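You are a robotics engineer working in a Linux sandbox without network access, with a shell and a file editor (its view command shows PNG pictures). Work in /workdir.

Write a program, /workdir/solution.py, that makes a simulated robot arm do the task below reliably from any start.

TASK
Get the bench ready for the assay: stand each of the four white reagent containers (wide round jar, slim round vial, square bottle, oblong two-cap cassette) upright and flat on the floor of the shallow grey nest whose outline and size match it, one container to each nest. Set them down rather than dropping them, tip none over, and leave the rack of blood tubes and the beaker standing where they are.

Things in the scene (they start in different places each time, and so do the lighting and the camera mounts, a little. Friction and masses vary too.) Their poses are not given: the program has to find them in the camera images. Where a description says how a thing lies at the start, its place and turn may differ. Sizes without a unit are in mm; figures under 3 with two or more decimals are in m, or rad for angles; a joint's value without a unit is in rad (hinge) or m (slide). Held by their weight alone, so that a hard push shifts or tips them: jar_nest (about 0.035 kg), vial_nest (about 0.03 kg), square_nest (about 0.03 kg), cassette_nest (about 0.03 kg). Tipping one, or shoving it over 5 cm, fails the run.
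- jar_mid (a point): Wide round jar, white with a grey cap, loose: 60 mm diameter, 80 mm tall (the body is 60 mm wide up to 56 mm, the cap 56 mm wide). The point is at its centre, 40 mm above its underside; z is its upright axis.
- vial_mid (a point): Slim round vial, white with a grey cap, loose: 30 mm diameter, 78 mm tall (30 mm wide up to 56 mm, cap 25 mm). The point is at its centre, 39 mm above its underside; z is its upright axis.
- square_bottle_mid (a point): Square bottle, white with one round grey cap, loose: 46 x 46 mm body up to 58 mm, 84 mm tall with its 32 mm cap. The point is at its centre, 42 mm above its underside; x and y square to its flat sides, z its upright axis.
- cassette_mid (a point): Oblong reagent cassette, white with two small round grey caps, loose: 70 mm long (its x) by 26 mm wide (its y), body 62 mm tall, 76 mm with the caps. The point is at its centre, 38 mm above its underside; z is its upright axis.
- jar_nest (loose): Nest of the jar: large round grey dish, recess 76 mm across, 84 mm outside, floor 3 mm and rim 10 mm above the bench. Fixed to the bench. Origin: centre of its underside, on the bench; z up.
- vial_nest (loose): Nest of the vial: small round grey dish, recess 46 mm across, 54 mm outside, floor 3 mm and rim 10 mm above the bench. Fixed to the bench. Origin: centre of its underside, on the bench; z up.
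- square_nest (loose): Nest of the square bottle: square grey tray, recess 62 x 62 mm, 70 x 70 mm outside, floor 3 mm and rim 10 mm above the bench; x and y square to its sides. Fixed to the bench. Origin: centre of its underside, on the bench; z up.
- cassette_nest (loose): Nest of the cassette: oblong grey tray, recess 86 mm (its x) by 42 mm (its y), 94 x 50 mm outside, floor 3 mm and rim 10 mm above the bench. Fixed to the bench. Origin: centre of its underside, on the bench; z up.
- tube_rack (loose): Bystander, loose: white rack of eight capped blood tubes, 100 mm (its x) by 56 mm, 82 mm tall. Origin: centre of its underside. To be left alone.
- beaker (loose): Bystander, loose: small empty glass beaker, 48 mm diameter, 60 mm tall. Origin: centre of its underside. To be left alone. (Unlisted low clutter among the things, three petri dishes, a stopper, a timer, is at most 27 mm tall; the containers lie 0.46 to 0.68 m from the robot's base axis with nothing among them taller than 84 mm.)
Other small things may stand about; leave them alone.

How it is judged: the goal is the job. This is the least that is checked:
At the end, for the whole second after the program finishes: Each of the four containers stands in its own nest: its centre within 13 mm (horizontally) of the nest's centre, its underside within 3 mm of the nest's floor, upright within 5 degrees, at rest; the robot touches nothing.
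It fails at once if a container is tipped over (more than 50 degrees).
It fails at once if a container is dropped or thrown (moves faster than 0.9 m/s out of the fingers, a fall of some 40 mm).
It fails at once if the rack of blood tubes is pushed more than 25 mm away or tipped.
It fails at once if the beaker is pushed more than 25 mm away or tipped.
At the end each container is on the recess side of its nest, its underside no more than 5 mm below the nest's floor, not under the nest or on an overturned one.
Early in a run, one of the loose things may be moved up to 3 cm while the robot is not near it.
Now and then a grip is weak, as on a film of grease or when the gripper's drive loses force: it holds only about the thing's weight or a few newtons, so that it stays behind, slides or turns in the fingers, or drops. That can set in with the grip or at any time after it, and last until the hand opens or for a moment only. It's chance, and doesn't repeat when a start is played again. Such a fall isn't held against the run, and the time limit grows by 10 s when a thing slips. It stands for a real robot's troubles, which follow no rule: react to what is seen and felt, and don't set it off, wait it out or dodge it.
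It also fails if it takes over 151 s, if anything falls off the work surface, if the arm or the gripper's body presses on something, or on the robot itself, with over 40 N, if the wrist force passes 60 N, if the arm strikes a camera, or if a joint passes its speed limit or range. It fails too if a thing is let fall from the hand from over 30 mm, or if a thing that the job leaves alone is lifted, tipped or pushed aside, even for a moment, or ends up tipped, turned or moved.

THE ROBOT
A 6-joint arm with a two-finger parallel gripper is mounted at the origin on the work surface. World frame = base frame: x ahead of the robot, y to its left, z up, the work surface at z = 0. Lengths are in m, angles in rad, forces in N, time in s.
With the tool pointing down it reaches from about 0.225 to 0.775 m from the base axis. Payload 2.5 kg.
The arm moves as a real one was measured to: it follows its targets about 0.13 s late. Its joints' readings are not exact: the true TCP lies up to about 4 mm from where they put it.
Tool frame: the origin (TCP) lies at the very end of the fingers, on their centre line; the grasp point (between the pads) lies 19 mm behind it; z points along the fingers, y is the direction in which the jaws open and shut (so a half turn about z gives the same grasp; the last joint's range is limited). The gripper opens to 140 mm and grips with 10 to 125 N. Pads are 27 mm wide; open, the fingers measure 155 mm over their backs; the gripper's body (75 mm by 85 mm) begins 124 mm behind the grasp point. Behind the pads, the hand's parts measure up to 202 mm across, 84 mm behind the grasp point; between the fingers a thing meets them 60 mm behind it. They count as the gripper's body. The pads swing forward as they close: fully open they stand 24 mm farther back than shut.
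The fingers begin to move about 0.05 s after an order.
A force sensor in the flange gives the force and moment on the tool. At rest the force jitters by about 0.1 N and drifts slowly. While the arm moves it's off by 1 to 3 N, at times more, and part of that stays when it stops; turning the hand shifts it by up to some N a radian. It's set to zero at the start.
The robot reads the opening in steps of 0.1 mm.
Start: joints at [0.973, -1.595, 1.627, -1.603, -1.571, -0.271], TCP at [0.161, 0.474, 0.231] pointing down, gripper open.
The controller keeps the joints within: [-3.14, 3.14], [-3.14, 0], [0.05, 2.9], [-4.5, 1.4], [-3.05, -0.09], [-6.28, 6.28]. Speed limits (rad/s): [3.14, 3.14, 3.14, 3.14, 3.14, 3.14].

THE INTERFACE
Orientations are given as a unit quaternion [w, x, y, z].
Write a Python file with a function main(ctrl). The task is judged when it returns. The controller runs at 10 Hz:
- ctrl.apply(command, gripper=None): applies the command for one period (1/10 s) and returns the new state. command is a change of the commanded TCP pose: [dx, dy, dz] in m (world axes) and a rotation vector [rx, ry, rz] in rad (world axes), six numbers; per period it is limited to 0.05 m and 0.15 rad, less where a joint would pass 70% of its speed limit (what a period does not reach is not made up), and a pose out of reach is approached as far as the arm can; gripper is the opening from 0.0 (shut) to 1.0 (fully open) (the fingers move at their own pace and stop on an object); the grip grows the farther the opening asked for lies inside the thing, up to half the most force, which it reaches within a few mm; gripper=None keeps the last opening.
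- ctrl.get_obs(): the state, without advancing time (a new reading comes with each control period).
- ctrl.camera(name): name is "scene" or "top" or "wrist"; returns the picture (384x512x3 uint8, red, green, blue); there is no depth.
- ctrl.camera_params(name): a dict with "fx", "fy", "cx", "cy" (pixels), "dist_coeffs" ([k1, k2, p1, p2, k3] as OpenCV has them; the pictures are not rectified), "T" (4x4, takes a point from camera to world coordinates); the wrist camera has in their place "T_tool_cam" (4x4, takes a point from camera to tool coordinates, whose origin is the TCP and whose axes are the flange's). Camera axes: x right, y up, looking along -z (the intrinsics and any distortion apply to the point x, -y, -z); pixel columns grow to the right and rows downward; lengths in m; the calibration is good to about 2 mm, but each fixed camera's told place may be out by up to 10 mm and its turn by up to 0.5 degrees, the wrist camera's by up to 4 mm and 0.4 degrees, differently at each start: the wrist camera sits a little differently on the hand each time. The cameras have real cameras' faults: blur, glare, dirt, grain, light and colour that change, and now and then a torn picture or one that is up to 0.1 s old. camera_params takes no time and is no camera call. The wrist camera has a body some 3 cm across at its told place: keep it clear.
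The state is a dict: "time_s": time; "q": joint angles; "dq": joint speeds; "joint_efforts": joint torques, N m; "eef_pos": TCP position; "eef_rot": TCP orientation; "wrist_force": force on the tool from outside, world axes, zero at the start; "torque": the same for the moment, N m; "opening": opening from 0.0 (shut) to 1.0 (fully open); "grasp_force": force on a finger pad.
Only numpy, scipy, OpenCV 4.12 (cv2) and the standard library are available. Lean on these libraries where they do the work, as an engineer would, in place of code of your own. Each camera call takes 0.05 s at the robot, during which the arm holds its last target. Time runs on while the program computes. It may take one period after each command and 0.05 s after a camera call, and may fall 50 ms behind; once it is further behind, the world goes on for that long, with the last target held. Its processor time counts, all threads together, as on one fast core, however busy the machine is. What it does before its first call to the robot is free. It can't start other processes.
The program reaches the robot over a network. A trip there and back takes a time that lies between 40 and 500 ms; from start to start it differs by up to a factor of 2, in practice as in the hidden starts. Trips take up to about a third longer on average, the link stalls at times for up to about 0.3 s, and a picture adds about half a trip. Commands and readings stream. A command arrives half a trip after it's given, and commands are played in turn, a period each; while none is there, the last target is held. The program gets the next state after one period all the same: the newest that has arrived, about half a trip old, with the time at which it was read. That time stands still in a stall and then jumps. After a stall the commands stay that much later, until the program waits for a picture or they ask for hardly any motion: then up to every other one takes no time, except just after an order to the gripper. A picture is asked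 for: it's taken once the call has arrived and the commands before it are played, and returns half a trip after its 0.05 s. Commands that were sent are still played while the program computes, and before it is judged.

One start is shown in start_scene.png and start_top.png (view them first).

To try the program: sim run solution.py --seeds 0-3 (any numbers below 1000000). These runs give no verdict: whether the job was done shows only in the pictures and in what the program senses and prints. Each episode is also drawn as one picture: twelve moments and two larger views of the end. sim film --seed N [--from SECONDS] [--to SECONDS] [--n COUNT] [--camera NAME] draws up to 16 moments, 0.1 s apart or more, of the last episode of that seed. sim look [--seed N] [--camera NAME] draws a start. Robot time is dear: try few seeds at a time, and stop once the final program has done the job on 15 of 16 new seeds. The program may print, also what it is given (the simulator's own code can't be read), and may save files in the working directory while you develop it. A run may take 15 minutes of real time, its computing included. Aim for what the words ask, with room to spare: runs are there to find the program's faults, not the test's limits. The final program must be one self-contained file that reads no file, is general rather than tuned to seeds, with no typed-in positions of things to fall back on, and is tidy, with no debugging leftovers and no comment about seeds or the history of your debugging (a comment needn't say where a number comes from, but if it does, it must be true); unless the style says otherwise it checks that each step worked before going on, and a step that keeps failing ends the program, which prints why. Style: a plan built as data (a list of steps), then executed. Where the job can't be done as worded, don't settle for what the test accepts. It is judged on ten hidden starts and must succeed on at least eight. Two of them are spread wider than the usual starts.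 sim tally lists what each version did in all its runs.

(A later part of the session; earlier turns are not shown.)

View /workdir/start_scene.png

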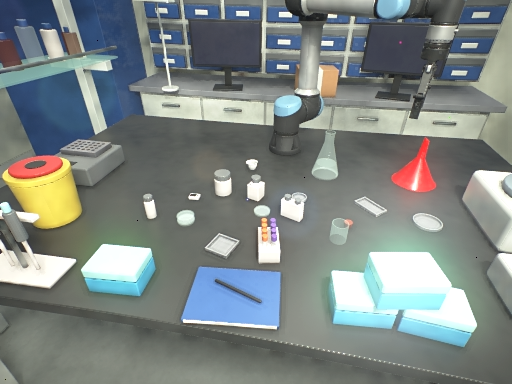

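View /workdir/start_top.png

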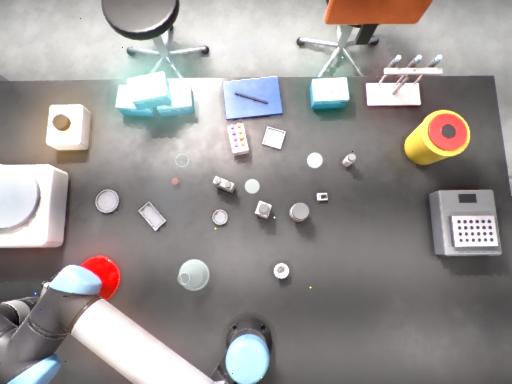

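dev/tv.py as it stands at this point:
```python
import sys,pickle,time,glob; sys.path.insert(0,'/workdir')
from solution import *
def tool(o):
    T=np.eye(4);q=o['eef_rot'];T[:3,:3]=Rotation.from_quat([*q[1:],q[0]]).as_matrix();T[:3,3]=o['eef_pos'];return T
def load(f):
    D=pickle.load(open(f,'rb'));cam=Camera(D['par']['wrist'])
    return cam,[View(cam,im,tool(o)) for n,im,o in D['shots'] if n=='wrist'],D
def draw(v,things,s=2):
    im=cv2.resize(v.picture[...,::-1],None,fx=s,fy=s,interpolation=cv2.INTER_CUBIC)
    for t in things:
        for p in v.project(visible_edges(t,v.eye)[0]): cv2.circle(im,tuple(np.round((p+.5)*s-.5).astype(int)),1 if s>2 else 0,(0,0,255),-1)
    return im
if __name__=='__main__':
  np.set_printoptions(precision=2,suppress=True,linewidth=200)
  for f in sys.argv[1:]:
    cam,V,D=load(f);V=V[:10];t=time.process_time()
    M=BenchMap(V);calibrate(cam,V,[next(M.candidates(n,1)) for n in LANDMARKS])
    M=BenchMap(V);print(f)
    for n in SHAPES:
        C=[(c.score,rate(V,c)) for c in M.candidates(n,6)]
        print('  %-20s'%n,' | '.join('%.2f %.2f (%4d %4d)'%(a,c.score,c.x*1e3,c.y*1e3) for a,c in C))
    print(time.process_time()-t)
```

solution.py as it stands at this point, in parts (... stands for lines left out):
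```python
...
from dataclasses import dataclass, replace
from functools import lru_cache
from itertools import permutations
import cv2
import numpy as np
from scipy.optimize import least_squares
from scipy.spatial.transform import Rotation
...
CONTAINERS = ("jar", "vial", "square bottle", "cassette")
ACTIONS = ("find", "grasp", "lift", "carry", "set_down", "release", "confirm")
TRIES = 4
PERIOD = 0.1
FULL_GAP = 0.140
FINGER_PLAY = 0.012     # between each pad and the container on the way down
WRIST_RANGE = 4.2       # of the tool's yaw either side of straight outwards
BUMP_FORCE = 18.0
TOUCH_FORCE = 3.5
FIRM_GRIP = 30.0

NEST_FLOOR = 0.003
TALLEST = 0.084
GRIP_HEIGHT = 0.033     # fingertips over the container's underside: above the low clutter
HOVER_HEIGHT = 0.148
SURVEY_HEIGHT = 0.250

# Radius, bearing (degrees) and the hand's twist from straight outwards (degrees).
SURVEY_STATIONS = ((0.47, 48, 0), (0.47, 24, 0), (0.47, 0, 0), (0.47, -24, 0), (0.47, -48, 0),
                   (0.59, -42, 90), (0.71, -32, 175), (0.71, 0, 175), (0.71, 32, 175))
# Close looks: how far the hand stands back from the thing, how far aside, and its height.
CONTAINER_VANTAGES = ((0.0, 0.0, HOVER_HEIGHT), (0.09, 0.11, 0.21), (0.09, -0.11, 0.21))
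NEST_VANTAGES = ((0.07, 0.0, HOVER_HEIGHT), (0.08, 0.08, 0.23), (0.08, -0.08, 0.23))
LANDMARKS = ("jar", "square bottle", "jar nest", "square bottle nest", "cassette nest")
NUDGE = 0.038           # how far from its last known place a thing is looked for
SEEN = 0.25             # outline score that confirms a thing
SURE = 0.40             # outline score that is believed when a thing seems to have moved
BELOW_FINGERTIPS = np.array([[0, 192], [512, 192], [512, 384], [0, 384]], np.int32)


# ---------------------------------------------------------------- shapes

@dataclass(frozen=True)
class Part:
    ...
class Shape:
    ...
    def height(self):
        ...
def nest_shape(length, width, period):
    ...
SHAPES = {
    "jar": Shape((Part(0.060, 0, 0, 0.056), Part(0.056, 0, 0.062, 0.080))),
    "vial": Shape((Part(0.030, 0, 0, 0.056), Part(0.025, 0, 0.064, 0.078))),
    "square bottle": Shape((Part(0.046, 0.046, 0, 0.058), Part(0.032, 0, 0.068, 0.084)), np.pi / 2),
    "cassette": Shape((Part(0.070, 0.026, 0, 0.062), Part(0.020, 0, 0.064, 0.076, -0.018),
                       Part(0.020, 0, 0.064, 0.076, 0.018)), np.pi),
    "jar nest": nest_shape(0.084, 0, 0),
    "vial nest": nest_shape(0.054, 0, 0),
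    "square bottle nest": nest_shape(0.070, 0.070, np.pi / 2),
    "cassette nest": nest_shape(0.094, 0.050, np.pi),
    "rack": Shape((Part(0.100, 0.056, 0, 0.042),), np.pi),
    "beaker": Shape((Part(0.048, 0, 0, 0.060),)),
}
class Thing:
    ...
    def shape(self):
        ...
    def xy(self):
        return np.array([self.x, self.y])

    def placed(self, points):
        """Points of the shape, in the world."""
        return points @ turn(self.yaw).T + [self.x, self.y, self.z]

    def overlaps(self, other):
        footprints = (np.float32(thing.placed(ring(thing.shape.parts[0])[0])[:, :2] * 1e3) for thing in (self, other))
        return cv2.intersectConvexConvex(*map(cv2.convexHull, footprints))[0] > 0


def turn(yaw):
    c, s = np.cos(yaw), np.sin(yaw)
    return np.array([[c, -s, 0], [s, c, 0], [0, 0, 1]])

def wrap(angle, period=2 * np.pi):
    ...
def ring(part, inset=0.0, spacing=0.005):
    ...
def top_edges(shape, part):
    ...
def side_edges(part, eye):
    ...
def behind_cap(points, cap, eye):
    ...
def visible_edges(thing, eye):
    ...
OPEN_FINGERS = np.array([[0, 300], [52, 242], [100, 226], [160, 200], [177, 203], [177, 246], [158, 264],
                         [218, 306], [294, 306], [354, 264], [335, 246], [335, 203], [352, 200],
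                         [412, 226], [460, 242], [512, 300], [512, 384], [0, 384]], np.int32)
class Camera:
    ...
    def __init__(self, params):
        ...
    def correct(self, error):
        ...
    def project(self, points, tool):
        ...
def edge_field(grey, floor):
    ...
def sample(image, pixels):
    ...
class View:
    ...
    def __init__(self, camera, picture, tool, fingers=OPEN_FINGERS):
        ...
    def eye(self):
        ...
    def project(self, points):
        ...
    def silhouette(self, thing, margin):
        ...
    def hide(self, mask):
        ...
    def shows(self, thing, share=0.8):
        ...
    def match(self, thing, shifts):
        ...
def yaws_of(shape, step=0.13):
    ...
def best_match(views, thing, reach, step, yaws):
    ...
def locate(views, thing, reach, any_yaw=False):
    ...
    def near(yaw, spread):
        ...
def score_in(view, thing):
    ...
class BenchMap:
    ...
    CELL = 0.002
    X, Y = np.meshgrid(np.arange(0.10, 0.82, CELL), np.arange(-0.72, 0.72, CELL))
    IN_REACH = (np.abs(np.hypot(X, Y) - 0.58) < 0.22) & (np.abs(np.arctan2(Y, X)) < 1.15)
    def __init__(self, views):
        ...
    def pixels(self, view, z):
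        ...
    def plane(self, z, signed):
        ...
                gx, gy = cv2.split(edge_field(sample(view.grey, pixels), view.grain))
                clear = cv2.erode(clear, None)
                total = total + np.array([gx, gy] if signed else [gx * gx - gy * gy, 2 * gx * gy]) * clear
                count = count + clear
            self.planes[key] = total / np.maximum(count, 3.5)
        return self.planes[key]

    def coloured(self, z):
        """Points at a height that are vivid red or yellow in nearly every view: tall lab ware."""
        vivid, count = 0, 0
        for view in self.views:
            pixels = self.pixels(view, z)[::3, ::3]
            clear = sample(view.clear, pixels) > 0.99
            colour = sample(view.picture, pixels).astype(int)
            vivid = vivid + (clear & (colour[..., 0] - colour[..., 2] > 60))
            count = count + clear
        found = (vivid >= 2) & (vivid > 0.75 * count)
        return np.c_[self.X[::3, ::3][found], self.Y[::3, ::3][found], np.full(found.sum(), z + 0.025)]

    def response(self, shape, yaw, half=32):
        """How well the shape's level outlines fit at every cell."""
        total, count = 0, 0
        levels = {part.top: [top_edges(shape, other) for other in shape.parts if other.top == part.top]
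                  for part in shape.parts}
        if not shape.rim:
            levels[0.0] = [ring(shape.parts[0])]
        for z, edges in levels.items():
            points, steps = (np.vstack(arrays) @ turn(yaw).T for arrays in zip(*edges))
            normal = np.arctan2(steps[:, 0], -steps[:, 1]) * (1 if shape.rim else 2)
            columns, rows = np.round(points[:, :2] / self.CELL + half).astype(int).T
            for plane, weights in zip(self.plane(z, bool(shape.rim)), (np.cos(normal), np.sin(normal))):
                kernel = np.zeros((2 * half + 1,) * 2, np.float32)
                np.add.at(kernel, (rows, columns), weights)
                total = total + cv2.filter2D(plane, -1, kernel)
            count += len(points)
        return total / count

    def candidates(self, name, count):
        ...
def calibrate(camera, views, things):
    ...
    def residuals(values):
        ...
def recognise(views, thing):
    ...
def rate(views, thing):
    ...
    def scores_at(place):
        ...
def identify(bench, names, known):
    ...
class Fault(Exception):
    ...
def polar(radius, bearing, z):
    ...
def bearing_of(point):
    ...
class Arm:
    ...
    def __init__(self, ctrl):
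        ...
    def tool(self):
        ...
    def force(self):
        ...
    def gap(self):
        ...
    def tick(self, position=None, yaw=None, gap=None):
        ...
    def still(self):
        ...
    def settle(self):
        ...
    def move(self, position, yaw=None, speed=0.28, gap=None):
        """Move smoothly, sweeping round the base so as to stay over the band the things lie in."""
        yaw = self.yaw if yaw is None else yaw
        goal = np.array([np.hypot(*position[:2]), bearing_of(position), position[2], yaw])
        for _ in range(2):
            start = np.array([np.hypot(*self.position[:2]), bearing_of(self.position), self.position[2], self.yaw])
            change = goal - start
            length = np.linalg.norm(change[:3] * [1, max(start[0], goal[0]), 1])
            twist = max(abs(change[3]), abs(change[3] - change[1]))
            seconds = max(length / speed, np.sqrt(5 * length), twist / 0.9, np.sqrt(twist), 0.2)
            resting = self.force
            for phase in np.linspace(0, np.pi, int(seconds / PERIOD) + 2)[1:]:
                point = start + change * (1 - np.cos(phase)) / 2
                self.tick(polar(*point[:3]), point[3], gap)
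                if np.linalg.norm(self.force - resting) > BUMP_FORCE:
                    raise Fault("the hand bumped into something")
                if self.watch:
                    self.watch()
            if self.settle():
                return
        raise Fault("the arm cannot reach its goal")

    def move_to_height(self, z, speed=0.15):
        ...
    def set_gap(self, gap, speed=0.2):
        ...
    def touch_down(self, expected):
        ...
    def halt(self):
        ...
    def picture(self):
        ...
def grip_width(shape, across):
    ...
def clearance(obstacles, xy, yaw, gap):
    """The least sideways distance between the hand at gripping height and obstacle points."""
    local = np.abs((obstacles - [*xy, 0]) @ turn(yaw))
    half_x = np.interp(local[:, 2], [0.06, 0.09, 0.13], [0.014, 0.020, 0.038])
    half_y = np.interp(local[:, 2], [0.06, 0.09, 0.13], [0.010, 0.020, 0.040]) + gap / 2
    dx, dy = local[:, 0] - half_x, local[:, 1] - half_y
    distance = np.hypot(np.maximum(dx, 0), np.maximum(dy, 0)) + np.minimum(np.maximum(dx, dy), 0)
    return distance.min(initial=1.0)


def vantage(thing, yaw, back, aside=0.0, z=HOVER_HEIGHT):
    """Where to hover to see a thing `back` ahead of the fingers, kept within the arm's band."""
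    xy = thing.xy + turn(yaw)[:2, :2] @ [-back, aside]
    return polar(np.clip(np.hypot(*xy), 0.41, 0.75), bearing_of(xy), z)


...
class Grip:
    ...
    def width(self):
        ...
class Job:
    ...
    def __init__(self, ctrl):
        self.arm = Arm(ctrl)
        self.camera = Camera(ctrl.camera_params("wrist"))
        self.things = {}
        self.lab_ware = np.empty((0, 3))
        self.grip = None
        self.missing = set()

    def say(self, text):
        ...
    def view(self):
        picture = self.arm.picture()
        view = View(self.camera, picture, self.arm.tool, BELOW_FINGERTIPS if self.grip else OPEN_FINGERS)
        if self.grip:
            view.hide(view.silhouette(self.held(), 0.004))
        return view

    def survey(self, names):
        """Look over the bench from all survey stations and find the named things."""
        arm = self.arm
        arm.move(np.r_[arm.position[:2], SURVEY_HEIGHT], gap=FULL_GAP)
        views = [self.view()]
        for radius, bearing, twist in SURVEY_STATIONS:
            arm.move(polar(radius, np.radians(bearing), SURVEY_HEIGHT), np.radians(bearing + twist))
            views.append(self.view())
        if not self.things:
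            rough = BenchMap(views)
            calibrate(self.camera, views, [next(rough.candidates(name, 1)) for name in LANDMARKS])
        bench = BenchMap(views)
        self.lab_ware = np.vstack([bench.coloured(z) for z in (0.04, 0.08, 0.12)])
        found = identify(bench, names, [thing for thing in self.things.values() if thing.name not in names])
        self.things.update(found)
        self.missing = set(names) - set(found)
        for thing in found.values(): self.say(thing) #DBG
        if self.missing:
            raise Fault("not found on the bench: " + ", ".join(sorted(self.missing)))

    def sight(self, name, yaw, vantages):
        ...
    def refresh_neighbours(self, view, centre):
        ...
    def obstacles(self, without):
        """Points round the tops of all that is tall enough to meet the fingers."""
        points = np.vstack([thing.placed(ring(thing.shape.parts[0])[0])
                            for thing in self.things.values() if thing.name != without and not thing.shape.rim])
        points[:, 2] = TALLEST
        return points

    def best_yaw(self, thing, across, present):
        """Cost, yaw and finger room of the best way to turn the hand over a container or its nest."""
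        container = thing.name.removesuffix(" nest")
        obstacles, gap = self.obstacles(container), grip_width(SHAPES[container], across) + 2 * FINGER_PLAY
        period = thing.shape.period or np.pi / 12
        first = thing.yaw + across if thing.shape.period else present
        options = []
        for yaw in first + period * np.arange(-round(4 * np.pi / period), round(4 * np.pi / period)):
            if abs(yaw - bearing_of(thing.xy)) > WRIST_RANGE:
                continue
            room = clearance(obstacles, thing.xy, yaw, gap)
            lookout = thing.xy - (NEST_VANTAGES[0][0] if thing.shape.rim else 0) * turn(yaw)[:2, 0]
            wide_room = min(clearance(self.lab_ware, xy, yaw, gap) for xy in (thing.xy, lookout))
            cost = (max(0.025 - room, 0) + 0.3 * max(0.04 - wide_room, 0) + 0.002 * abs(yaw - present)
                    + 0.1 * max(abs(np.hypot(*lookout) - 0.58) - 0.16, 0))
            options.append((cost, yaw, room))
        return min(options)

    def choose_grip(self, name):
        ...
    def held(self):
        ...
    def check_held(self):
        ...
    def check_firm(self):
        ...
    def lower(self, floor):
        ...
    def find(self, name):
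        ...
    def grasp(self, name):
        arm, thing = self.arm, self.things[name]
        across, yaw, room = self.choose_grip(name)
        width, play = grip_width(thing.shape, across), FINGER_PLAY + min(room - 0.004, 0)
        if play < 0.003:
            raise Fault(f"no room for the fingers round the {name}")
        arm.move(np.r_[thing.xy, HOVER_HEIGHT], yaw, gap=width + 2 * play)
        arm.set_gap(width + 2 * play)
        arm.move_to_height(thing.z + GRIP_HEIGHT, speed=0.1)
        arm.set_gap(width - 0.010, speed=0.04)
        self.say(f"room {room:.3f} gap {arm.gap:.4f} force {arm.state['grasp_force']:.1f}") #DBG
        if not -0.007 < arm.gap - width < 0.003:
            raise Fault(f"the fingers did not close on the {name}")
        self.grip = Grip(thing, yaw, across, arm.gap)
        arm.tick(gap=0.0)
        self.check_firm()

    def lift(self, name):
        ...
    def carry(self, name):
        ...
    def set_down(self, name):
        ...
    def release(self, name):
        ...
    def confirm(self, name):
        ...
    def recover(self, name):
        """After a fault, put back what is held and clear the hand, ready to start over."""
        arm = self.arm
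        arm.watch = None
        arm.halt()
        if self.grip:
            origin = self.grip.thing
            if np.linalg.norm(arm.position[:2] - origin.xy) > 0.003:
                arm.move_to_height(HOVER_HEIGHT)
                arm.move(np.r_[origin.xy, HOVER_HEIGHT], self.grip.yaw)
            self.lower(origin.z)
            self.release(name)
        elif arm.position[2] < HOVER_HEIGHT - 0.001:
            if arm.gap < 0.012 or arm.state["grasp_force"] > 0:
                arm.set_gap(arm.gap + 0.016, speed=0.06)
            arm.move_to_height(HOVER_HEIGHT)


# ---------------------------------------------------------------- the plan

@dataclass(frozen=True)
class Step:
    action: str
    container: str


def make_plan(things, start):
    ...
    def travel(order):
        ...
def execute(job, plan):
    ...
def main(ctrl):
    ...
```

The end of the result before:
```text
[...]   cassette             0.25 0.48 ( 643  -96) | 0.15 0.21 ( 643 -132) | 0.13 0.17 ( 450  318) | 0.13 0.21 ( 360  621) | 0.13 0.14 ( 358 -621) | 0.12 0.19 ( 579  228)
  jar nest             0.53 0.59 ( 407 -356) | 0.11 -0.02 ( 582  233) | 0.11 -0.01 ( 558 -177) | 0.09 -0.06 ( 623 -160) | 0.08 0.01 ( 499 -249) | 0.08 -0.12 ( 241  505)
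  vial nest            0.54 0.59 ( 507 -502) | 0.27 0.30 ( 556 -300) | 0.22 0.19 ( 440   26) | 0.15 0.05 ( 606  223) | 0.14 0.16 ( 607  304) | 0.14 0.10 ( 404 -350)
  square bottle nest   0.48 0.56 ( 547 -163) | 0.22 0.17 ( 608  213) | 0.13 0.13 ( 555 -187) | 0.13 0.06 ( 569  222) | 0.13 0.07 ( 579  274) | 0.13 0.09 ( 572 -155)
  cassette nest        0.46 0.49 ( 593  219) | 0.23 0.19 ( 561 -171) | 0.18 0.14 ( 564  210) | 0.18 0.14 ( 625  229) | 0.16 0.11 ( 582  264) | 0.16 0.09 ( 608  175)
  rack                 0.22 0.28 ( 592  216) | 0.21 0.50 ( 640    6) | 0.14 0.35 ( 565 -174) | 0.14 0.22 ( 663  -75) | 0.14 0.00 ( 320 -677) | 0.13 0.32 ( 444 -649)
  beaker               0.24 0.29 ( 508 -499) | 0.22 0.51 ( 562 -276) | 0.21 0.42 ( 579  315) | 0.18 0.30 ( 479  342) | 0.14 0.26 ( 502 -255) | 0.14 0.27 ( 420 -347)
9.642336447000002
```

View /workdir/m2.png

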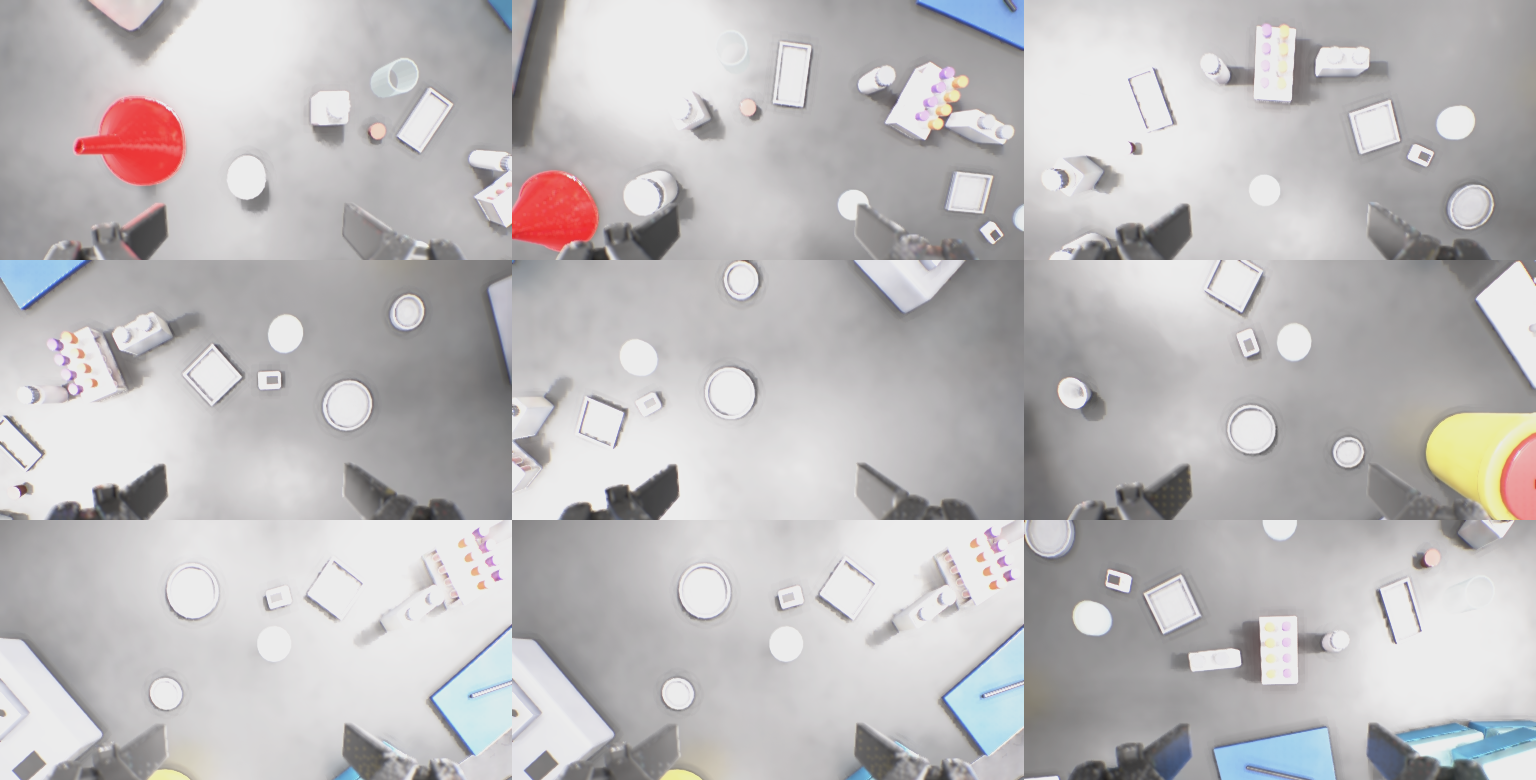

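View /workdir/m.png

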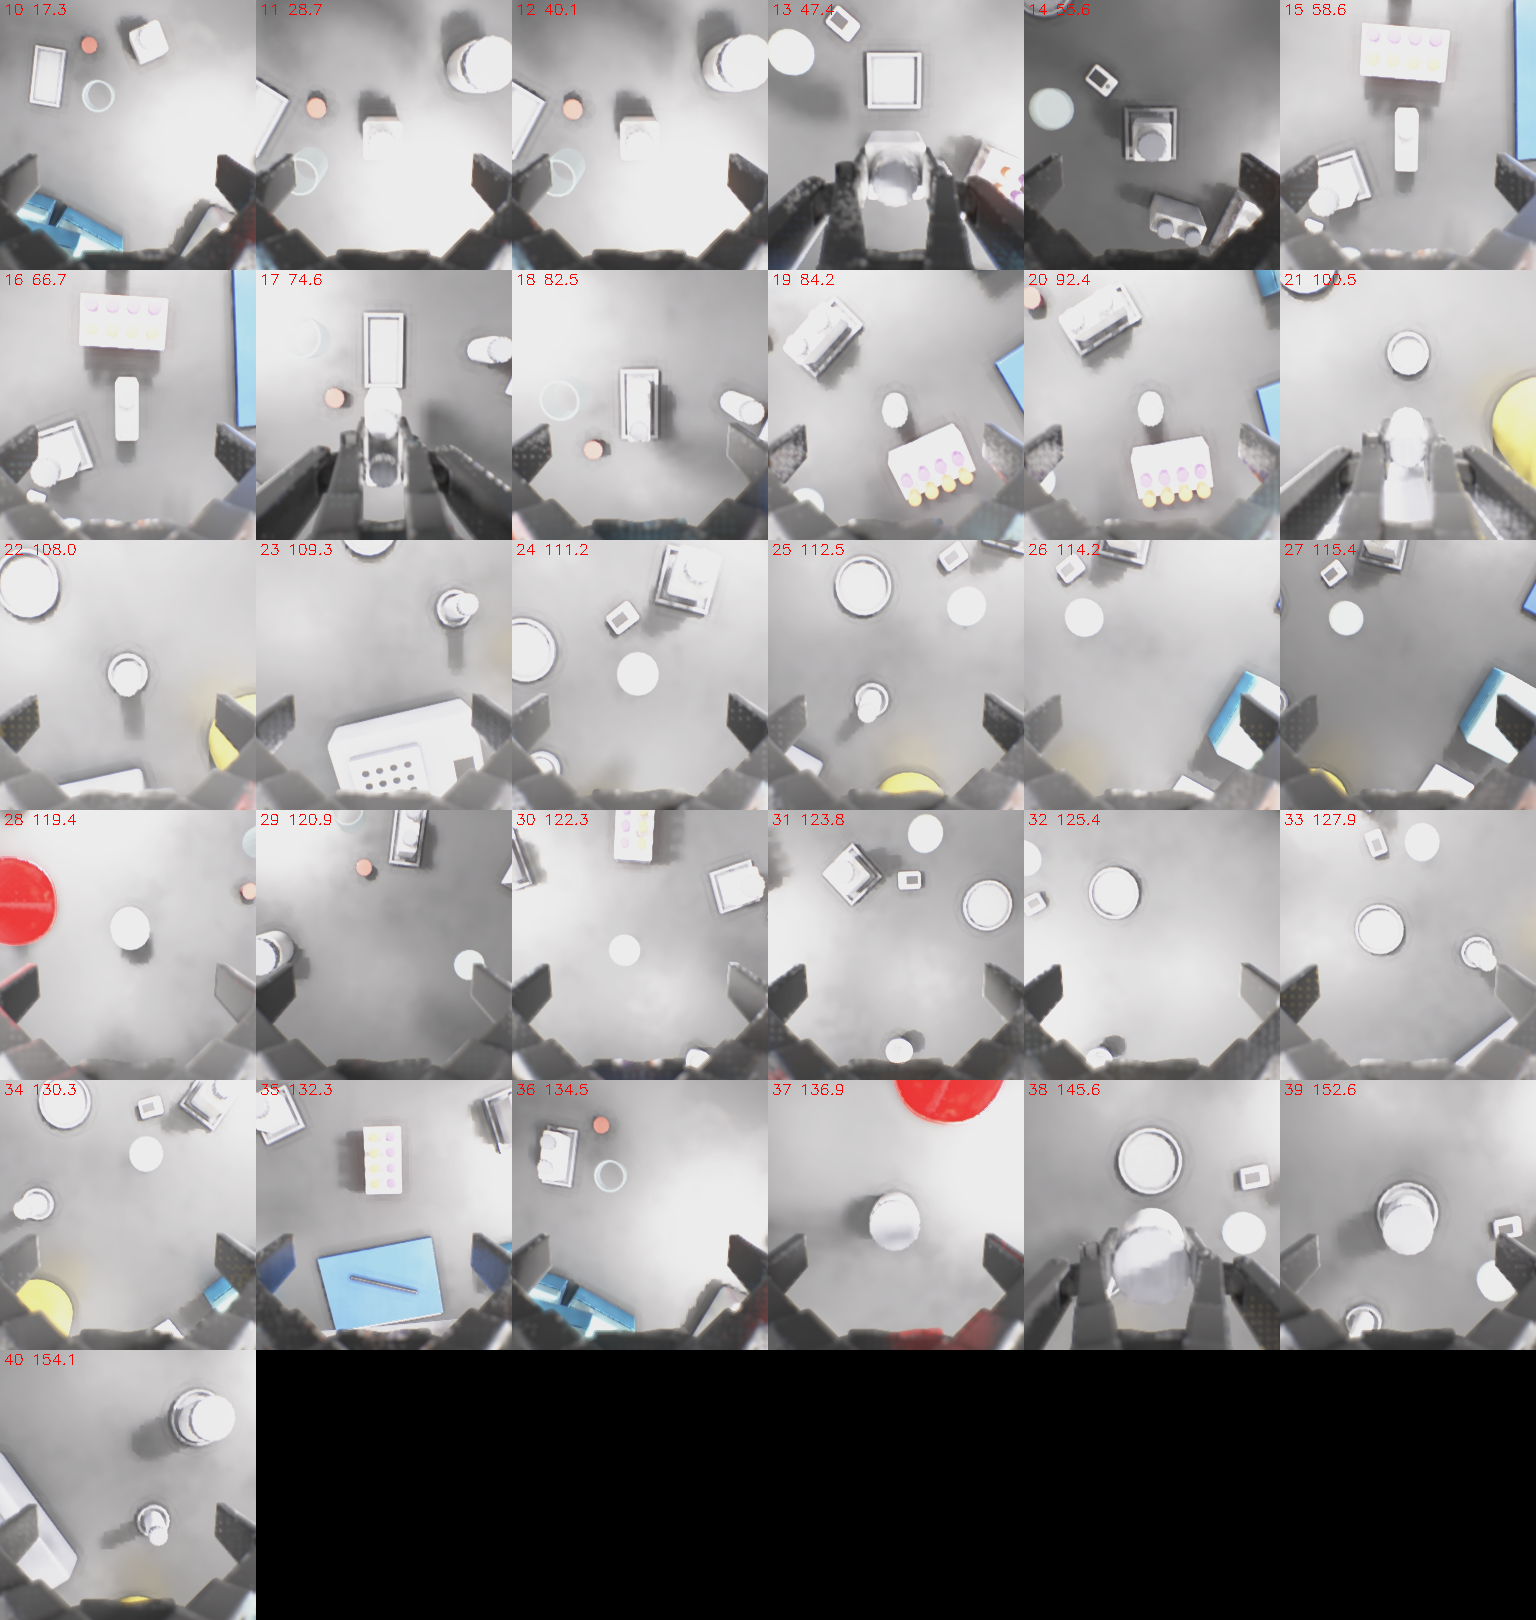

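```bash
cd /workdir; cat > dev/cov.py <<'E'
import sys;sys.path.insert(0,'dev')
from tv import *
c,V,D=load('dev/runs/r30e0.pkl');c.mount=D['mount']
M=BenchMap(V[:11])
for z in(.04,.08,.12,.16,.2):
    P=M.coloured(z)
    for nm,Q in(('sharps',P[P[:,1]<-.4]),('funnel',P[P[:,1]>.36])):
        if len(Q):print(z,nm,len(Q),Q.min(0)[:2].round(3),Q.max(0)[:2].round(3),'min r %.3f'%np.hypot(*Q.T[:2]).min())
def mk(r,b,t,z):
    T=np.eye(4);T[:3,:3]=turn(np.radians(b+t))@np.diag([1,-1,-1]);T[:3,3]=polar(r,np.radians(b),z);return View(c,V[0].picture,T)
def cov(S,z):
    W=[V[0]]+[mk(*s,z) for s in S];print(S,z)
    for r in(.43,.46,.5,.55,.6,.65,.7,.74,.77):
        print(r,''.join(str(sum(w.shows(Thing('jar',*polar(r,np.radians(b),0)[:2])) for w in W)) for b in range(58,-59,-3)))
cov(SURVEY_STATIONS,.25)
cov(((.44,52,0),(.44,27,0),(.44,2,0),(.44,-23,0),(.44,-48,0),(.57,-46,90),(.68,-38,175),(.68,-12,175),(.68,14,175),(.68,40,175)),.29)
cov(((.45,50,0),(.45,25,0),(.45,0,0),(.45,-25,0),(.45,-50,0),(.57,-46,90),(.68,-40,175),(.68,-13,175),(.68,14,175),(.68,41,175)),.27)
E
python3 dev/cov.py
```

```text
0.04 sharps 5 [ 0.622 -0.6  ] [ 0.634 -0.57 ] min r 0.844
0.04 funnel 371 [0.148 0.456] [0.274 0.576] min r 0.492
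0.08 sharps 5 [ 0.616 -0.576] [ 0.628 -0.57 ] min r 0.839
0.08 funnel 225 [0.148 0.462] [0.262 0.57 ] min r 0.500
0.12 sharps 6 [ 0.61  -0.552] [ 0.622 -0.546] min r 0.819
0.12 funnel 126 [0.166 0.474] [0.256 0.552] min r 0.520
0.16 sharps 4 [ 0.604 -0.528] [ 0.61  -0.522] min r 0.798
0.16 funnel 55 [0.19 0.48] [0.244 0.534] min r 0.523
0.2 sharps 4 [ 0.598 -0.504] [ 0.604 -0.498] min r 0.778
0.2 funnel 12 [0.214 0.426] [0.274 0.516] min r 0.507
((0.47, 48, 0), (0.47, 24, 0), (0.47, 0, 0), (0.47, -24, 0), (0.47, -48, 0), (0.59, -42, 90), (0.71, -32, 175), (0.71, 0, 175), (0.71, 32, 175)) 0.25
0.43 211111122111111221111123322222233221111
0.46 211111222211112222111123332222333322111
0.5 332233344444444655444445566665554444444
0.55 444555555556666666677666677776665555544
0.6 444445556665566666666666667666665554444
0.65 444444466555555665666556655666655444444
0.7 344444444555555445565554455666644444444
0.74 223333311344433223444432234455322322221
0.77 123331111234321222344321112454222201221
((0.44, 52, 0), (0.44, 27, 0), (0.44, 2, 0), (0.44, -23, 0), (0.44, -48, 0), (0.57, -46, 90), (0.68, -38, 175), (0.68, -12, 175), (0.68, 14, 175), (0.68, 40, 175)) 0.29
0.43 211133333322333333223234443334444443322
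0.46 433333334555554455555544656666555544444
0.5 443344555555667777666667788766666665544
0.55 555666667776777778888877778888666666665
0.6 455666666677777777787777777876666666544
0.65 455556666566677776666677766766666655544
0.7 434445565445566665545666655455665544334
0.74 333433323433543345434433345344433344112
0.77 222233222311333334221333344213233333110
((0.45, 50, 0), (0.45, 25, 0), (0.45, 0, 0), (0.45, -25, 0), (0.45, -50, 0), (0.57, -46, 90), (0.68, -40, 175), (0.68, -13, 175), (0.68, 14, 175), (0.68, 41, 175)) 0.27
0.43 211112233211112222111123332222333343211
0.46 222333333343444333344444444455555444333
0.5 443334555555566777655566787766666665544
0.55 455566666676677777887777778887666666664
0.6 445566666666677777756777777766666666544
0.65 445555566556666776556667766566666555444
0.7 443445555544566566444665565455665554334
0.74 233343322433453334433433335434433344211
0.77 122333222112233332221233333222233332111
```

```bash
cd /workdir; cat > dev/tri.py <<'E'
import sys;sys.path.insert(0,'dev')
from tv import *
c,V,D=load('dev/data/c2.pkl')
def cam(n): p=dict(D['par'][n]);p['T_tool_cam']=p['T'];return Camera(p)
I=np.eye(4);top,sc=cam('top'),cam('scene')
def tri(obs): 
    f=least_squares(lambda P:np.concatenate([k.project(P,T)-u for k,T,u in obs]),[.5,0,.1]);return f.x.round(3),abs(f.fun).max().round(1)
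print('sharps lid',tri([(top,I,(459,133)),(sc,I,(37,166))]))
print('funnel tip',tri([(c,V[0].tool,(282,143)),(c,V[1].tool,(71,169)),(sc,I,(421,127))]))
print('box stack',tri([(top,I,(165,81)),(sc,I,(402,255))]))
E
python3 dev/tri.py
```

```text
sharps lid (array([ 0.663, -0.643,  0.173]), np.float64(2.5))
funnel tip (array([0.203, 0.522, 0.174]), np.float64(2.1))
box stack (array([0.843, 0.325, 0.144]), np.float64(1.4))
```

```bash
cd /workdir; python3 - <<'E'
s=open('solution.py').read()
a=s.index('    def coloured');b=s.index('    def response');s=s[:a]+s[b:]
a=s.index('SURVEY_STATIONS =');b=s.index('# Close looks')
s=s[:a]+'''SURVEY_STATIONS = ((0.44, 52, 0), (0.44, 27, 0), (0.44, 2, 0), (0.44, -23, 0), (0.44, -48, 0), (0.57, -46, 90),
                   (0.68, -38, 175), (0.68, -12, 175), (0.68, 14, 175), (0.68, 40, 175))
'''+s[b:]
s=s.replace("SURVEY_HEIGHT = 0.250","SURVEY_HEIGHT = 0.285")
s=s.replace("        self.lab_ware = np.empty((0, 3))\n","")
a=s.index('    def survey');b=s.index('    def sight')
s=s[:a]+'''    def sweep(self, shift):
        """Pictures from all survey stations, turned by `shift` degrees, begun at the nearer end."""
        arm = self.arm
        stations = [(polar(radius, np.radians(bearing + shift), SURVEY_HEIGHT), np.radians(bearing + shift + twist))
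                    for radius, bearing, twist in SURVEY_STATIONS]
        if abs(stations[-1][1] - arm.yaw) < abs(stations[0][1] - arm.yaw):
            stations.reverse()
        views = [self.view()]
        if arm.position[2] < 0.2:
            arm.move_to_height(0.22)
        for position, yaw in stations:
            arm.move(position, yaw, gap=FULL_GAP)
            views.append(self.view())
        return views

    def survey(self, names):
        """Find the named things anywhere on the bench, sweeping again for any left in doubt."""
        views = []
        for shift in (0, 8):
            views += self.sweep(shift)
            if not self.things:
                rough = BenchMap(views)
                calibrate(self.camera, views, [next(rough.candidates(name, 1)) for name in LANDMARKS])
            self.things = {key: thing for key, thing in self.things.items() if thing.name not in names}
            self.things |= identify(BenchMap(views), names, self.things.values())
            for thing in self.things.values(): self.say(thing) #DBG
            if all(self.things.get(name, Thing(name, 0, 0)).score > CLEAR for name in names if name != "beaker"):
                break
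            names = [name for name in names if name not in self.things or self.things[name].score <= CLEAR]
        self.missing = set(names) - set(self.things) - {"beaker"}
        if self.missing:
            raise Fault("not found on the bench: " + ", ".join(sorted(self.missing)))

'''+s[b:]
s=s.replace("SURE = 0.40 ","CLEAR = 0.36            # outline score in a survey that needs no second sweep\nSURE = 0.40 ")
s=s.replace('''            wide_room = min(clearance(self.lab_ware, xy, yaw, gap) for xy in (thing.xy, lookout))
            cost = (max(0.025 - room, 0) + 0.3 * max(0.04 - wide_room, 0) + 0.002 * abs(yaw - present)
                    + 0.1 * max(abs(np.hypot(*lookout) - 0.58) - 0.16, 0))
''','''            knuckles = [xy + side * (gap / 2 + 0.04) * turn(yaw)[:2, 1]
                        for xy in (thing.xy, lookout) for side in (-1, 1)]
            cost = max(0.025 - room, 0) + 0.2 * max(map(overhang, knuckles)) + 0.002 * abs(yaw - present)
''')
s=s.replace('''def vantage(''','''def overhang(xy):
    """How far a point lies outside the band in which nothing is taller than the containers."""
    radius = np.hypot(*xy)
    return max(0.40 - radius, radius - 0.75, (abs(bearing_of(xy)) - 0.9) * radius, 0)


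def vantage(''')
a=s.index("        arm.set_gap(width - 0.010");b=s.index("    def lift")
s=s[:a]+'''        for _ in range(2):
            arm.set_gap(width - 0.010, speed=0.04)
            self.say(f"room {room:.3f} gap {arm.gap:.4f} force {arm.state['grasp_force']:.1f}") #DBG
            if -0.007 < arm.gap - width < 0.003 and arm.state["grasp_force"] > FIRM_GRIP:
                self.grip = Grip(thing, yaw, across, arm.gap)
                arm.tick(gap=0.0)
                return
            self.say(f"no firm grip on the {name}; opening the hand")
            arm.set_gap(width + 2 * play, speed=0.06)
        raise Fault(f"the fingers got no firm grip on the {name}")

'''+s[b:]
a=s.index("        elif arm.position[2] < HOVER_HEIGHT");b=s.index("\n\n# ---------------------------------------------------------------- the plan")
s=s[:a]+'''        elif arm.position[2] < HOVER_HEIGHT:
            arm.move_to_height(HOVER_HEIGHT)
'''+s[b:]
s=s.replace("""    half_x = np.interp(local[:, 2], [0.06, 0.09, 0.13], [0.014, 0.020, 0.038])
    half_y = np.interp(local[:, 2], [0.06, 0.09, 0.13], [0.010, 0.020, 0.040]) + gap / 2
    dx, dy = local[:, 0] - half_x, local[:, 1] - half_y
""","""    dx, dy = local[:, 0] - 0.019, local[:, 1] - (gap / 2 + 0.018)
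""").replace("np.abs((obstacles - [*xy, 0]) @ turn(yaw))","np.abs((obstacles - xy) @ turn(yaw)[:2, :2])").replace("between the hand at gripping height and obstacle points","between the fingers and the obstacle points")
s=s.replace('''        """Points round the tops of all that is tall enough to meet the fingers."""
        points = np.vstack([thing.placed(ring(thing.shape.parts[0])[0])
                            for thing in self.things.values() if thing.name != without and not thing.shape.rim])
        points[:, 2] = TALLEST
        return points
''','''        """Points round all that is tall enough to meet the fingers."""
        return np.vstack([thing.footprint
                          for thing in self.things.values() if thing.name != without and not thing.shape.rim])
''').replace("TALLEST = 0.084\n","")
s=s.replace('''    def overlaps(self, other):
        footprints = (np.float32(thing.placed(ring(thing.shape.parts[0])[0])[:, :2] * 1e3) for thing in (self, other))
        return cv2.intersectConvexConvex(*map(cv2.convexHull, footprints))[0] > 0
''','''    @property
    def footprint(self):
        return self.placed(ring(self.shape.parts[0])[0])[:, :2]

    def overlaps(self, other):
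        hulls = (cv2.convexHull(np.float32(thing.footprint * 1e3)) for thing in (self, other))
        return cv2.intersectConvexConvex(*hulls)[0] > 0
''')
open('solution.py','w').write(s)
E
sed -n '/^def identify/,$p' solution.py
```

```text
def identify(bench, names, known):
    """Give each name its best candidate, no two things standing in the same place.

    Glass shows faintly and a petri dish can pass for it, so whatever may be the beaker is kept
    as something to stay clear of.
    """
    rated = [rate(bench.views, candidate) for name in names for candidate in bench.candidates(name, 5)]
    found = {}
    for thing in sorted(rated, key=lambda thing: (thing.name == "beaker", -thing.score)):
        others = [*found.values(), *(other for other in known if other.name != thing.name + " nest")]
        if thing.score < SEEN or any(map(thing.overlaps, others)):
            continue
        key = f"beaker {len(found)}" if thing.name == "beaker" and "beaker" in found else thing.name
        found.setdefault(key, thing)
    return found


# ---------------------------------------------------------------- the arm

class Fault(Exception):
    """A step did not work."""


def polar(radius, bearing, z):
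    return np.array([radius * np.cos(bearing), radius * np.sin(bearing), z])


def bearing_of(point):
    return np.arctan2(point[1], point[0])


class Arm:
    """Moves the tool, always pointing down; `position` and `yaw` are the commanded pose."""

    def __init__(self, ctrl):
        self.ctrl, self.state = ctrl, ctrl.get_obs()
        self.position, self.yaw = self.tool[:3, 3], bearing_of(self.tool[:3, 0])
        self.watch = None

    @property
    def tool(self):
        pose = np.eye(4)
        pose[:3, :3] = Rotation.from_quat(np.roll(self.state["eef_rot"], -1)).as_matrix()
        pose[:3, 3] = self.state["eef_pos"]
        return pose

    @property
    def force(self):
        return np.asarray(self.state["wrist_force"])

    @property
    def gap(self):
        return self.state["opening"] * FULL_GAP

    def tick(self, position=None, yaw=None, gap=None):
        position = self.position if position is None else np.asarray(position, float)
        yaw = self.yaw if yaw is None else yaw
        command = np.r_[position - self.position, 0, 0, yaw - self.yaw]
        self.position, self.yaw = position, yaw
        self.state = self.ctrl.apply(command, None if gap is None else gap / FULL_GAP)

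    def still(self):
        return np.abs(self.state["dq"]).max() < 0.015

    def settle(self):
        """Wait for the arm to arrive. If it stops short, adopt the pose it has and return False."""
        for waited in range(30):
            miss = self.tool[:3, 3] - self.position
            twist = wrap(bearing_of(self.tool[:3, 0]) - self.yaw)
            if self.still() and np.linalg.norm(miss) < 0.0006 and abs(twist) < 0.004:
                return True
            if self.still() and waited > 12:
                break
            self.tick()
        self.position, self.yaw = self.position + miss, self.yaw + twist
        return False

    def move(self, position, yaw=None, speed=0.28, gap=None):
        """Move smoothly, sweeping round the base so as to stay over the band the things lie in."""
        yaw = self.yaw if yaw is None else yaw
        goal = np.array([np.hypot(*position[:2]), bearing_of(position), position[2], yaw])
        for _ in range(2):
            start = np.array([np.hypot(*self.position[:2]), bearing_of(self.position), self.position[2], self.yaw])
            change = goal - start
            length = np.linalg.norm(change[:3] * [1, max(start[0], goal[0]), 1])
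            twist = max(abs(change[3]), abs(change[3] - change[1]))
            seconds = max(length / speed, np.sqrt(5 * length), twist / 0.9, np.sqrt(twist), 0.2)
            resting = self.force
            for phase in np.linspace(0, np.pi, int(seconds / PERIOD) + 2)[1:]:
                point = start + change * (1 - np.cos(phase)) / 2
                self.tick(polar(*point[:3]), point[3], gap)
                if np.linalg.norm(self.force - resting) > BUMP_FORCE:
                    raise Fault("the hand bumped into something")
                if self.watch:
                    self.watch()
            if self.settle():
                return
        raise Fault("the arm cannot reach its goal")

    def move_to_height(self, z, speed=0.15):
        self.move(np.r_[self.position[:2], z], speed=speed)

    def set_gap(self, gap, speed=0.2):
        """Move the fingers, and wait until they have stopped."""
        for between in np.linspace(self.gap, gap, int(abs(gap - self.gap) / speed / PERIOD) + 2)[1:]:
            self.tick(gap=between)
        for waited in range(25):
            before, time = self.gap, self.state["time_s"]
            self.tick()
            stopped = self.state["time_s"] > time and abs(self.gap - before) < 0.0003
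            if abs(self.gap - gap) < 0.001 or (stopped and waited >= 3):
                return

    def touch_down(self, expected):
        """Creep down until the load meets something, or the hand is well past the expected height.

        The command never runs far ahead of the latest reading, which bounds the force of the
        contact however late the readings come.
        """
        resting, lowest = self.force[2], expected - 0.005
        for _ in range(150):
            height = self.state["eef_pos"][2]
            if self.force[2] - resting > TOUCH_FORCE or height < lowest + 0.0005:
                self.tick(np.r_[self.position[:2], height])
                return
            lead = 0.0035 if height > expected + 0.005 else 0.002
            z = np.clip(height - lead, self.position[2] - 0.35 * lead, self.position[2])
            self.tick(np.r_[self.position[:2], max(z, lowest)])
            if self.watch:
                self.watch()
        raise Fault("the hand does not come down")

    def halt(self):
        """Stop where the arm is, taking the load off whatever it has met."""
        self.tick(self.position + np.clip(self.state["eef_pos"] - self.position, -0.025, 0.025))
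        self.settle()

    def picture(self):
        """A wrist picture, taken again if it is washed out."""
        pictures = []
        while len(pictures) < 3 and all(np.median(picture[:190]) > 222 for picture in pictures):
            pictures.append(self.ctrl.camera("wrist"))
        self.state = self.ctrl.get_obs()
        return min(pictures, key=lambda picture: np.median(picture[:190]))


# ---------------------------------------------------------------- choosing a grip

def grip_width(shape, across):
    """The container's width between the jaws, the tool being turned by `across` on it."""
    body = shape.parts[0]
    return body.width if body.width and abs(np.cos(across)) > 0.5 else body.length


def clearance(obstacles, xy, yaw, gap):
    """The least sideways distance between the fingers and the obstacle points."""
    local = np.abs((obstacles - xy) @ turn(yaw)[:2, :2])
    dx, dy = local[:, 0] - 0.019, local[:, 1] - (gap / 2 + 0.018)
    distance = np.hypot(np.maximum(dx, 0), np.maximum(dy, 0)) + np.minimum(np.maximum(dx, dy), 0)
    return distance.min(initial=1.0)


def overhang(xy):
    """How far a point lies outside the band in which nothing is taller than the containers."""
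    radius = np.hypot(*xy)
    return max(0.40 - radius, radius - 0.75, (abs(bearing_of(xy)) - 0.9) * radius, 0)


def vantage(thing, yaw, back, aside=0.0, z=HOVER_HEIGHT):
    """Where to hover to see a thing `back` ahead of the fingers, kept within the arm's band."""
    xy = thing.xy + turn(yaw)[:2, :2] @ [-back, aside]
    return polar(np.clip(np.hypot(*xy), 0.41, 0.75), bearing_of(xy), z)


# ---------------------------------------------------------------- the steps

@dataclass
class Grip:
    """A container in the hand: how it was taken, and the gap that the fingers closed to."""
    thing: Thing
    yaw: float
    across: float
    gap: float

    @property
    def width(self):
        return grip_width(self.thing.shape, self.across)


class Job:
    """What is known about the bench and the hand, and the steps that a plan is made of."""

    def __init__(self, ctrl):
        self.arm = Arm(ctrl)
        self.camera = Camera(ctrl.camera_params("wrist"))
        self.things = {}
        self.grip = None
        self.missing = set()

    def say(self, text):
        print(f"{self.arm.state['time_s']:6.1f} s  {text}")

    # Seeing

    def view(self):
        picture = self.arm.picture()
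        view = View(self.camera, picture, self.arm.tool, BELOW_FINGERTIPS if self.grip else OPEN_FINGERS)
        if self.grip:
            view.hide(view.silhouette(self.held(), 0.004))
        return view

    def sweep(self, shift):
        """Pictures from all survey stations, turned by `shift` degrees, begun at the nearer end."""
        arm = self.arm
        stations = [(polar(radius, np.radians(bearing + shift), SURVEY_HEIGHT), np.radians(bearing + shift + twist))
                    for radius, bearing, twist in SURVEY_STATIONS]
        if abs(stations[-1][1] - arm.yaw) < abs(stations[0][1] - arm.yaw):
            stations.reverse()
        views = [self.view()]
        if arm.position[2] < 0.2:
            arm.move_to_height(0.22)
        for position, yaw in stations:
            arm.move(position, yaw, gap=FULL_GAP)
            views.append(self.view())
        return views

    def survey(self, names):
        """Find the named things anywhere on the bench, sweeping again for any left in doubt."""
        views = []
        for shift in (0, 8):
            views += self.sweep(shift)
            if not self.things:
                rough = BenchMap(views)
                calibrate(self.camera, views, [next(rough.candidates(name, 1)) for name in LANDMARKS])
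            self.things = {key: thing for key, thing in self.things.items() if thing.name not in names}
            self.things |= identify(BenchMap(views), names, self.things.values())
            for thing in self.things.values(): self.say(thing) #DBG
            if all(self.things.get(name, Thing(name, 0, 0)).score > CLEAR for name in names if name != "beaker"):
                break
            names = [name for name in names if name not in self.things or self.things[name].score <= CLEAR]
        self.missing = set(names) - set(self.things) - {"beaker"}
        if self.missing:
            raise Fault("not found on the bench: " + ", ".join(sorted(self.missing)))

    def sight(self, name, yaw, vantages):
        """Fix a thing's place from close by, trying further vantages while the pictures leave doubt."""
        thing, views = self.things[name], []
        for offsets in vantages:
            self.arm.move(vantage(thing, yaw, *offsets), yaw, gap=None if self.grip else FULL_GAP)
            if not self.grip and self.arm.gap < FULL_GAP - 0.002:
                self.arm.set_gap(FULL_GAP)
            view = self.view()
            if thing.z > 0:
                # It stands in its nest, whose rim could be mistaken for its outline.
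                nest = self.things[name + " nest"]
                rim = view.silhouette(nest, 0.003) & ~view.silhouette(nest, -0.008)
                view.hide(rim & ~view.silhouette(thing, 0.002))
            views.append(view)
            seen = recognise(views, thing)
            self.say(f"{seen} {(seen.xy - thing.xy) * 1e3 if seen else ''}") #DBG
            if seen:
                self.things[name] = seen
                self.refresh_neighbours(view, seen)
                return seen
        self.missing.add(name)
        raise Fault(f"the {name} is not where it was expected")

    def refresh_neighbours(self, view, centre):
        """Update the tall things near a place, in case one has been moved."""
        for key, thing in self.things.items():
            if (key != centre.name.removesuffix(" nest") and not thing.shape.rim
                    and np.linalg.norm(thing.xy - centre.xy) < 0.17 and view.shows(thing, 0.7)):
                seen = locate([view], thing, NUDGE)
                others = (other for other in self.things.values() if other is not thing)
                if (seen.score > max(SURE, locate([view], thing, 0.004).score + 0.15)
                        and not any(map(seen.overlaps, others))):
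                    self.say(f"moved {thing} {seen}") #DBG
                    self.things[key] = seen

    # Choosing how to turn the hand

    def obstacles(self, without):
        """Points round all that is tall enough to meet the fingers."""
        return np.vstack([thing.footprint
                          for thing in self.things.values() if thing.name != without and not thing.shape.rim])

    def best_yaw(self, thing, across, present):
        """Cost, yaw and finger room of the best way to turn the hand over a container or its nest."""
        container = thing.name.removesuffix(" nest")
        obstacles, gap = self.obstacles(container), grip_width(SHAPES[container], across) + 2 * FINGER_PLAY
        period = thing.shape.period or np.pi / 12
        first = thing.yaw + across if thing.shape.period else present
        options = []
        for yaw in first + period * np.arange(-round(4 * np.pi / period), round(4 * np.pi / period)):
            if abs(yaw - bearing_of(thing.xy)) > WRIST_RANGE:
                continue
            room = clearance(obstacles, thing.xy, yaw, gap)
            lookout = thing.xy - (NEST_VANTAGES[0][0] if thing.shape.rim else 0) * turn(yaw)[:2, 0]
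            knuckles = [xy + side * (gap / 2 + 0.04) * turn(yaw)[:2, 1]
                        for xy in (thing.xy, lookout) for side in (-1, 1)]
            cost = max(0.025 - room, 0) + 0.2 * max(map(overhang, knuckles)) + 0.002 * abs(yaw - present)
            options.append((cost, yaw, room))
        return min(options)

    def choose_grip(self, name):
        """The tool's turn on the container, its yaw and the finger room, to suit the nest as well."""
        thing, options = self.things[name], []
        for across in (0.0, np.pi / 2) if thing.shape.period == np.pi else (0.0,):
            cost, yaw, room = self.best_yaw(thing, across, self.arm.yaw)
            cost += self.best_yaw(self.things[name + " nest"], across, yaw)[0] + 0.01 * across
            options.append((cost, across, yaw, room))
        return min(options)[1:]

    # Holding

    def held(self):
        """The container in the hand, placed in the world."""
        x, y, z = self.arm.state["eef_pos"]
        return replace(self.grip.thing, x=x, y=y, z=z - GRIP_HEIGHT, yaw=self.arm.yaw - self.grip.across)

    def check_held(self):
        if self.arm.gap < 0.012:
            fallen = self.held()
            self.things[fallen.name] = replace(fallen, z=0.0)
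            self.grip = None
            raise Fault(f"the {fallen.name} slipped from the fingers")

    def check_firm(self):
        self.check_held()
        if self.arm.state["grasp_force"] < FIRM_GRIP or self.arm.gap < self.grip.gap - 0.002:
            raise Fault("the grip is weak")

    def lower(self, floor):
        """Set the held container on a floor, feeling for it from as far up as it may have slid."""
        arm, thing = self.arm, self.grip.thing
        by_the_cap = arm.gap < self.grip.gap - 0.002
        slide = (thing.shape.height if by_the_cap else thing.shape.parts[0].top) - GRIP_HEIGHT
        arm.move_to_height(min(arm.position[2], floor + GRIP_HEIGHT + slide + 0.003))
        arm.touch_down(floor + GRIP_HEIGHT)
        self.say(f"touch {arm.position[2]*1e3:.1f} gap {arm.gap*1e3:.1f} gf {arm.state['grasp_force']:.0f}") #DBG
        self.things[thing.name] = replace(self.held(), z=floor)

    # The steps of a plan

    def find(self, name):
        if self.missing:
            self.survey(sorted(self.missing))
        self.sight(name, self.choose_grip(name)[1], CONTAINER_VANTAGES)

    def grasp(self, name):
        arm, thing = self.arm, self.things[name]
        across, yaw, room = self.choose_grip(name)
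        width, play = grip_width(thing.shape, across), FINGER_PLAY + min(room - 0.004, 0)
        if play < 0.003:
            raise Fault(f"no room for the fingers round the {name}")
        arm.move(np.r_[thing.xy, HOVER_HEIGHT], yaw, gap=width + 2 * play)
        arm.set_gap(width + 2 * play)
        arm.move_to_height(thing.z + GRIP_HEIGHT, speed=0.1)
        for _ in range(2):
            arm.set_gap(width - 0.010, speed=0.04)
            self.say(f"room {room:.3f} gap {arm.gap:.4f} force {arm.state['grasp_force']:.1f}") #DBG
            if -0.007 < arm.gap - width < 0.003 and arm.state["grasp_force"] > FIRM_GRIP:
                self.grip = Grip(thing, yaw, across, arm.gap)
                arm.tick(gap=0.0)
                return
            self.say(f"no firm grip on the {name}; opening the hand")
            arm.set_gap(width + 2 * play, speed=0.06)
        raise Fault(f"the fingers got no firm grip on the {name}")

    def lift(self, name):
        self.arm.watch = self.check_firm
        self.arm.move_to_height(HOVER_HEIGHT)
        self.arm.watch = self.check_held

    def carry(self, name):
        """Bring the container over its nest, finding the nest afresh just before."""
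        arm, key, across = self.arm, name + " nest", self.grip.across
        nest = self.sight(key, self.best_yaw(self.things[key], across, arm.yaw)[1], NEST_VANTAGES)
        arm.move(np.r_[nest.xy, HOVER_HEIGHT], self.best_yaw(nest, across, arm.yaw)[1])

    def set_down(self, name):
        self.lower(NEST_FLOOR)

    def release(self, name):
        arm, gap = self.arm, self.grip.width + 0.016
        arm.watch = self.grip = None
        arm.set_gap(gap, speed=0.06)
        if arm.gap < gap - 0.004:
            raise Fault("the fingers did not open")
        arm.move_to_height(HOVER_HEIGHT)

    def confirm(self, name):
        seen, nest = self.sight(name, self.arm.yaw, CONTAINER_VANTAGES), self.things[name + " nest"]
        miss = np.linalg.norm(seen.xy - nest.xy)
        if miss > 0.008:
            raise Fault(f"the {name} stands {miss * 1000:.0f} mm from the middle of its nest")
        self.say(f"the {name} stands in its nest, {miss * 1000:.1f} mm from the middle")

    def recover(self, name):
        """After a fault, put back what is held and clear the hand, ready to start over."""
        arm = self.arm
        arm.watch = None
        arm.halt()
        if self.grip:
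            origin = self.grip.thing
            if np.linalg.norm(arm.position[:2] - origin.xy) > 0.003:
                arm.move_to_height(HOVER_HEIGHT)
                arm.move(np.r_[origin.xy, HOVER_HEIGHT], self.grip.yaw)
            self.lower(origin.z)
            self.release(name)
        elif arm.position[2] < HOVER_HEIGHT:
            arm.move_to_height(HOVER_HEIGHT)


# ---------------------------------------------------------------- the plan

@dataclass(frozen=True)
class Step:
    action: str
    container: str


def make_plan(things, start):
    """The steps for all containers, in the order that needs least travel between them."""
    def travel(order):
        stops = [start] + [things[name + " nest"].xy for name in order]
        return sum(np.linalg.norm(things[name].xy - stop) for name, stop in zip(order, stops))

    return [Step(action, name) for name in min(permutations(CONTAINERS), key=travel) for action in ACTIONS]


def execute(job, plan):
    faults = dict.fromkeys(CONTAINERS, 0)
    index = 0
    while index < len(plan):
        step = plan[index]
        try:
            getattr(job, step.action)(step.container)
            index += 1
        except Fault as fault:
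            job.say(f"{step.action} {step.container}: {fault}")
            faults[step.container] += 1
            job.recover(step.container)
            if faults[step.container] == TRIES:
                raise Fault(f"the {step.container} failed {TRIES} times") from fault
            index = plan.index(Step(ACTIONS[0], step.container))


def main(ctrl):
    job = Job(ctrl)
    try:
        job.survey(list(SHAPES))
        execute(job, make_plan(job.things, job.arm.position[:2]))
        job.say("all four containers stand in their nests")
    except Fault as fault:
        job.say(f"stopped: {fault}")
```

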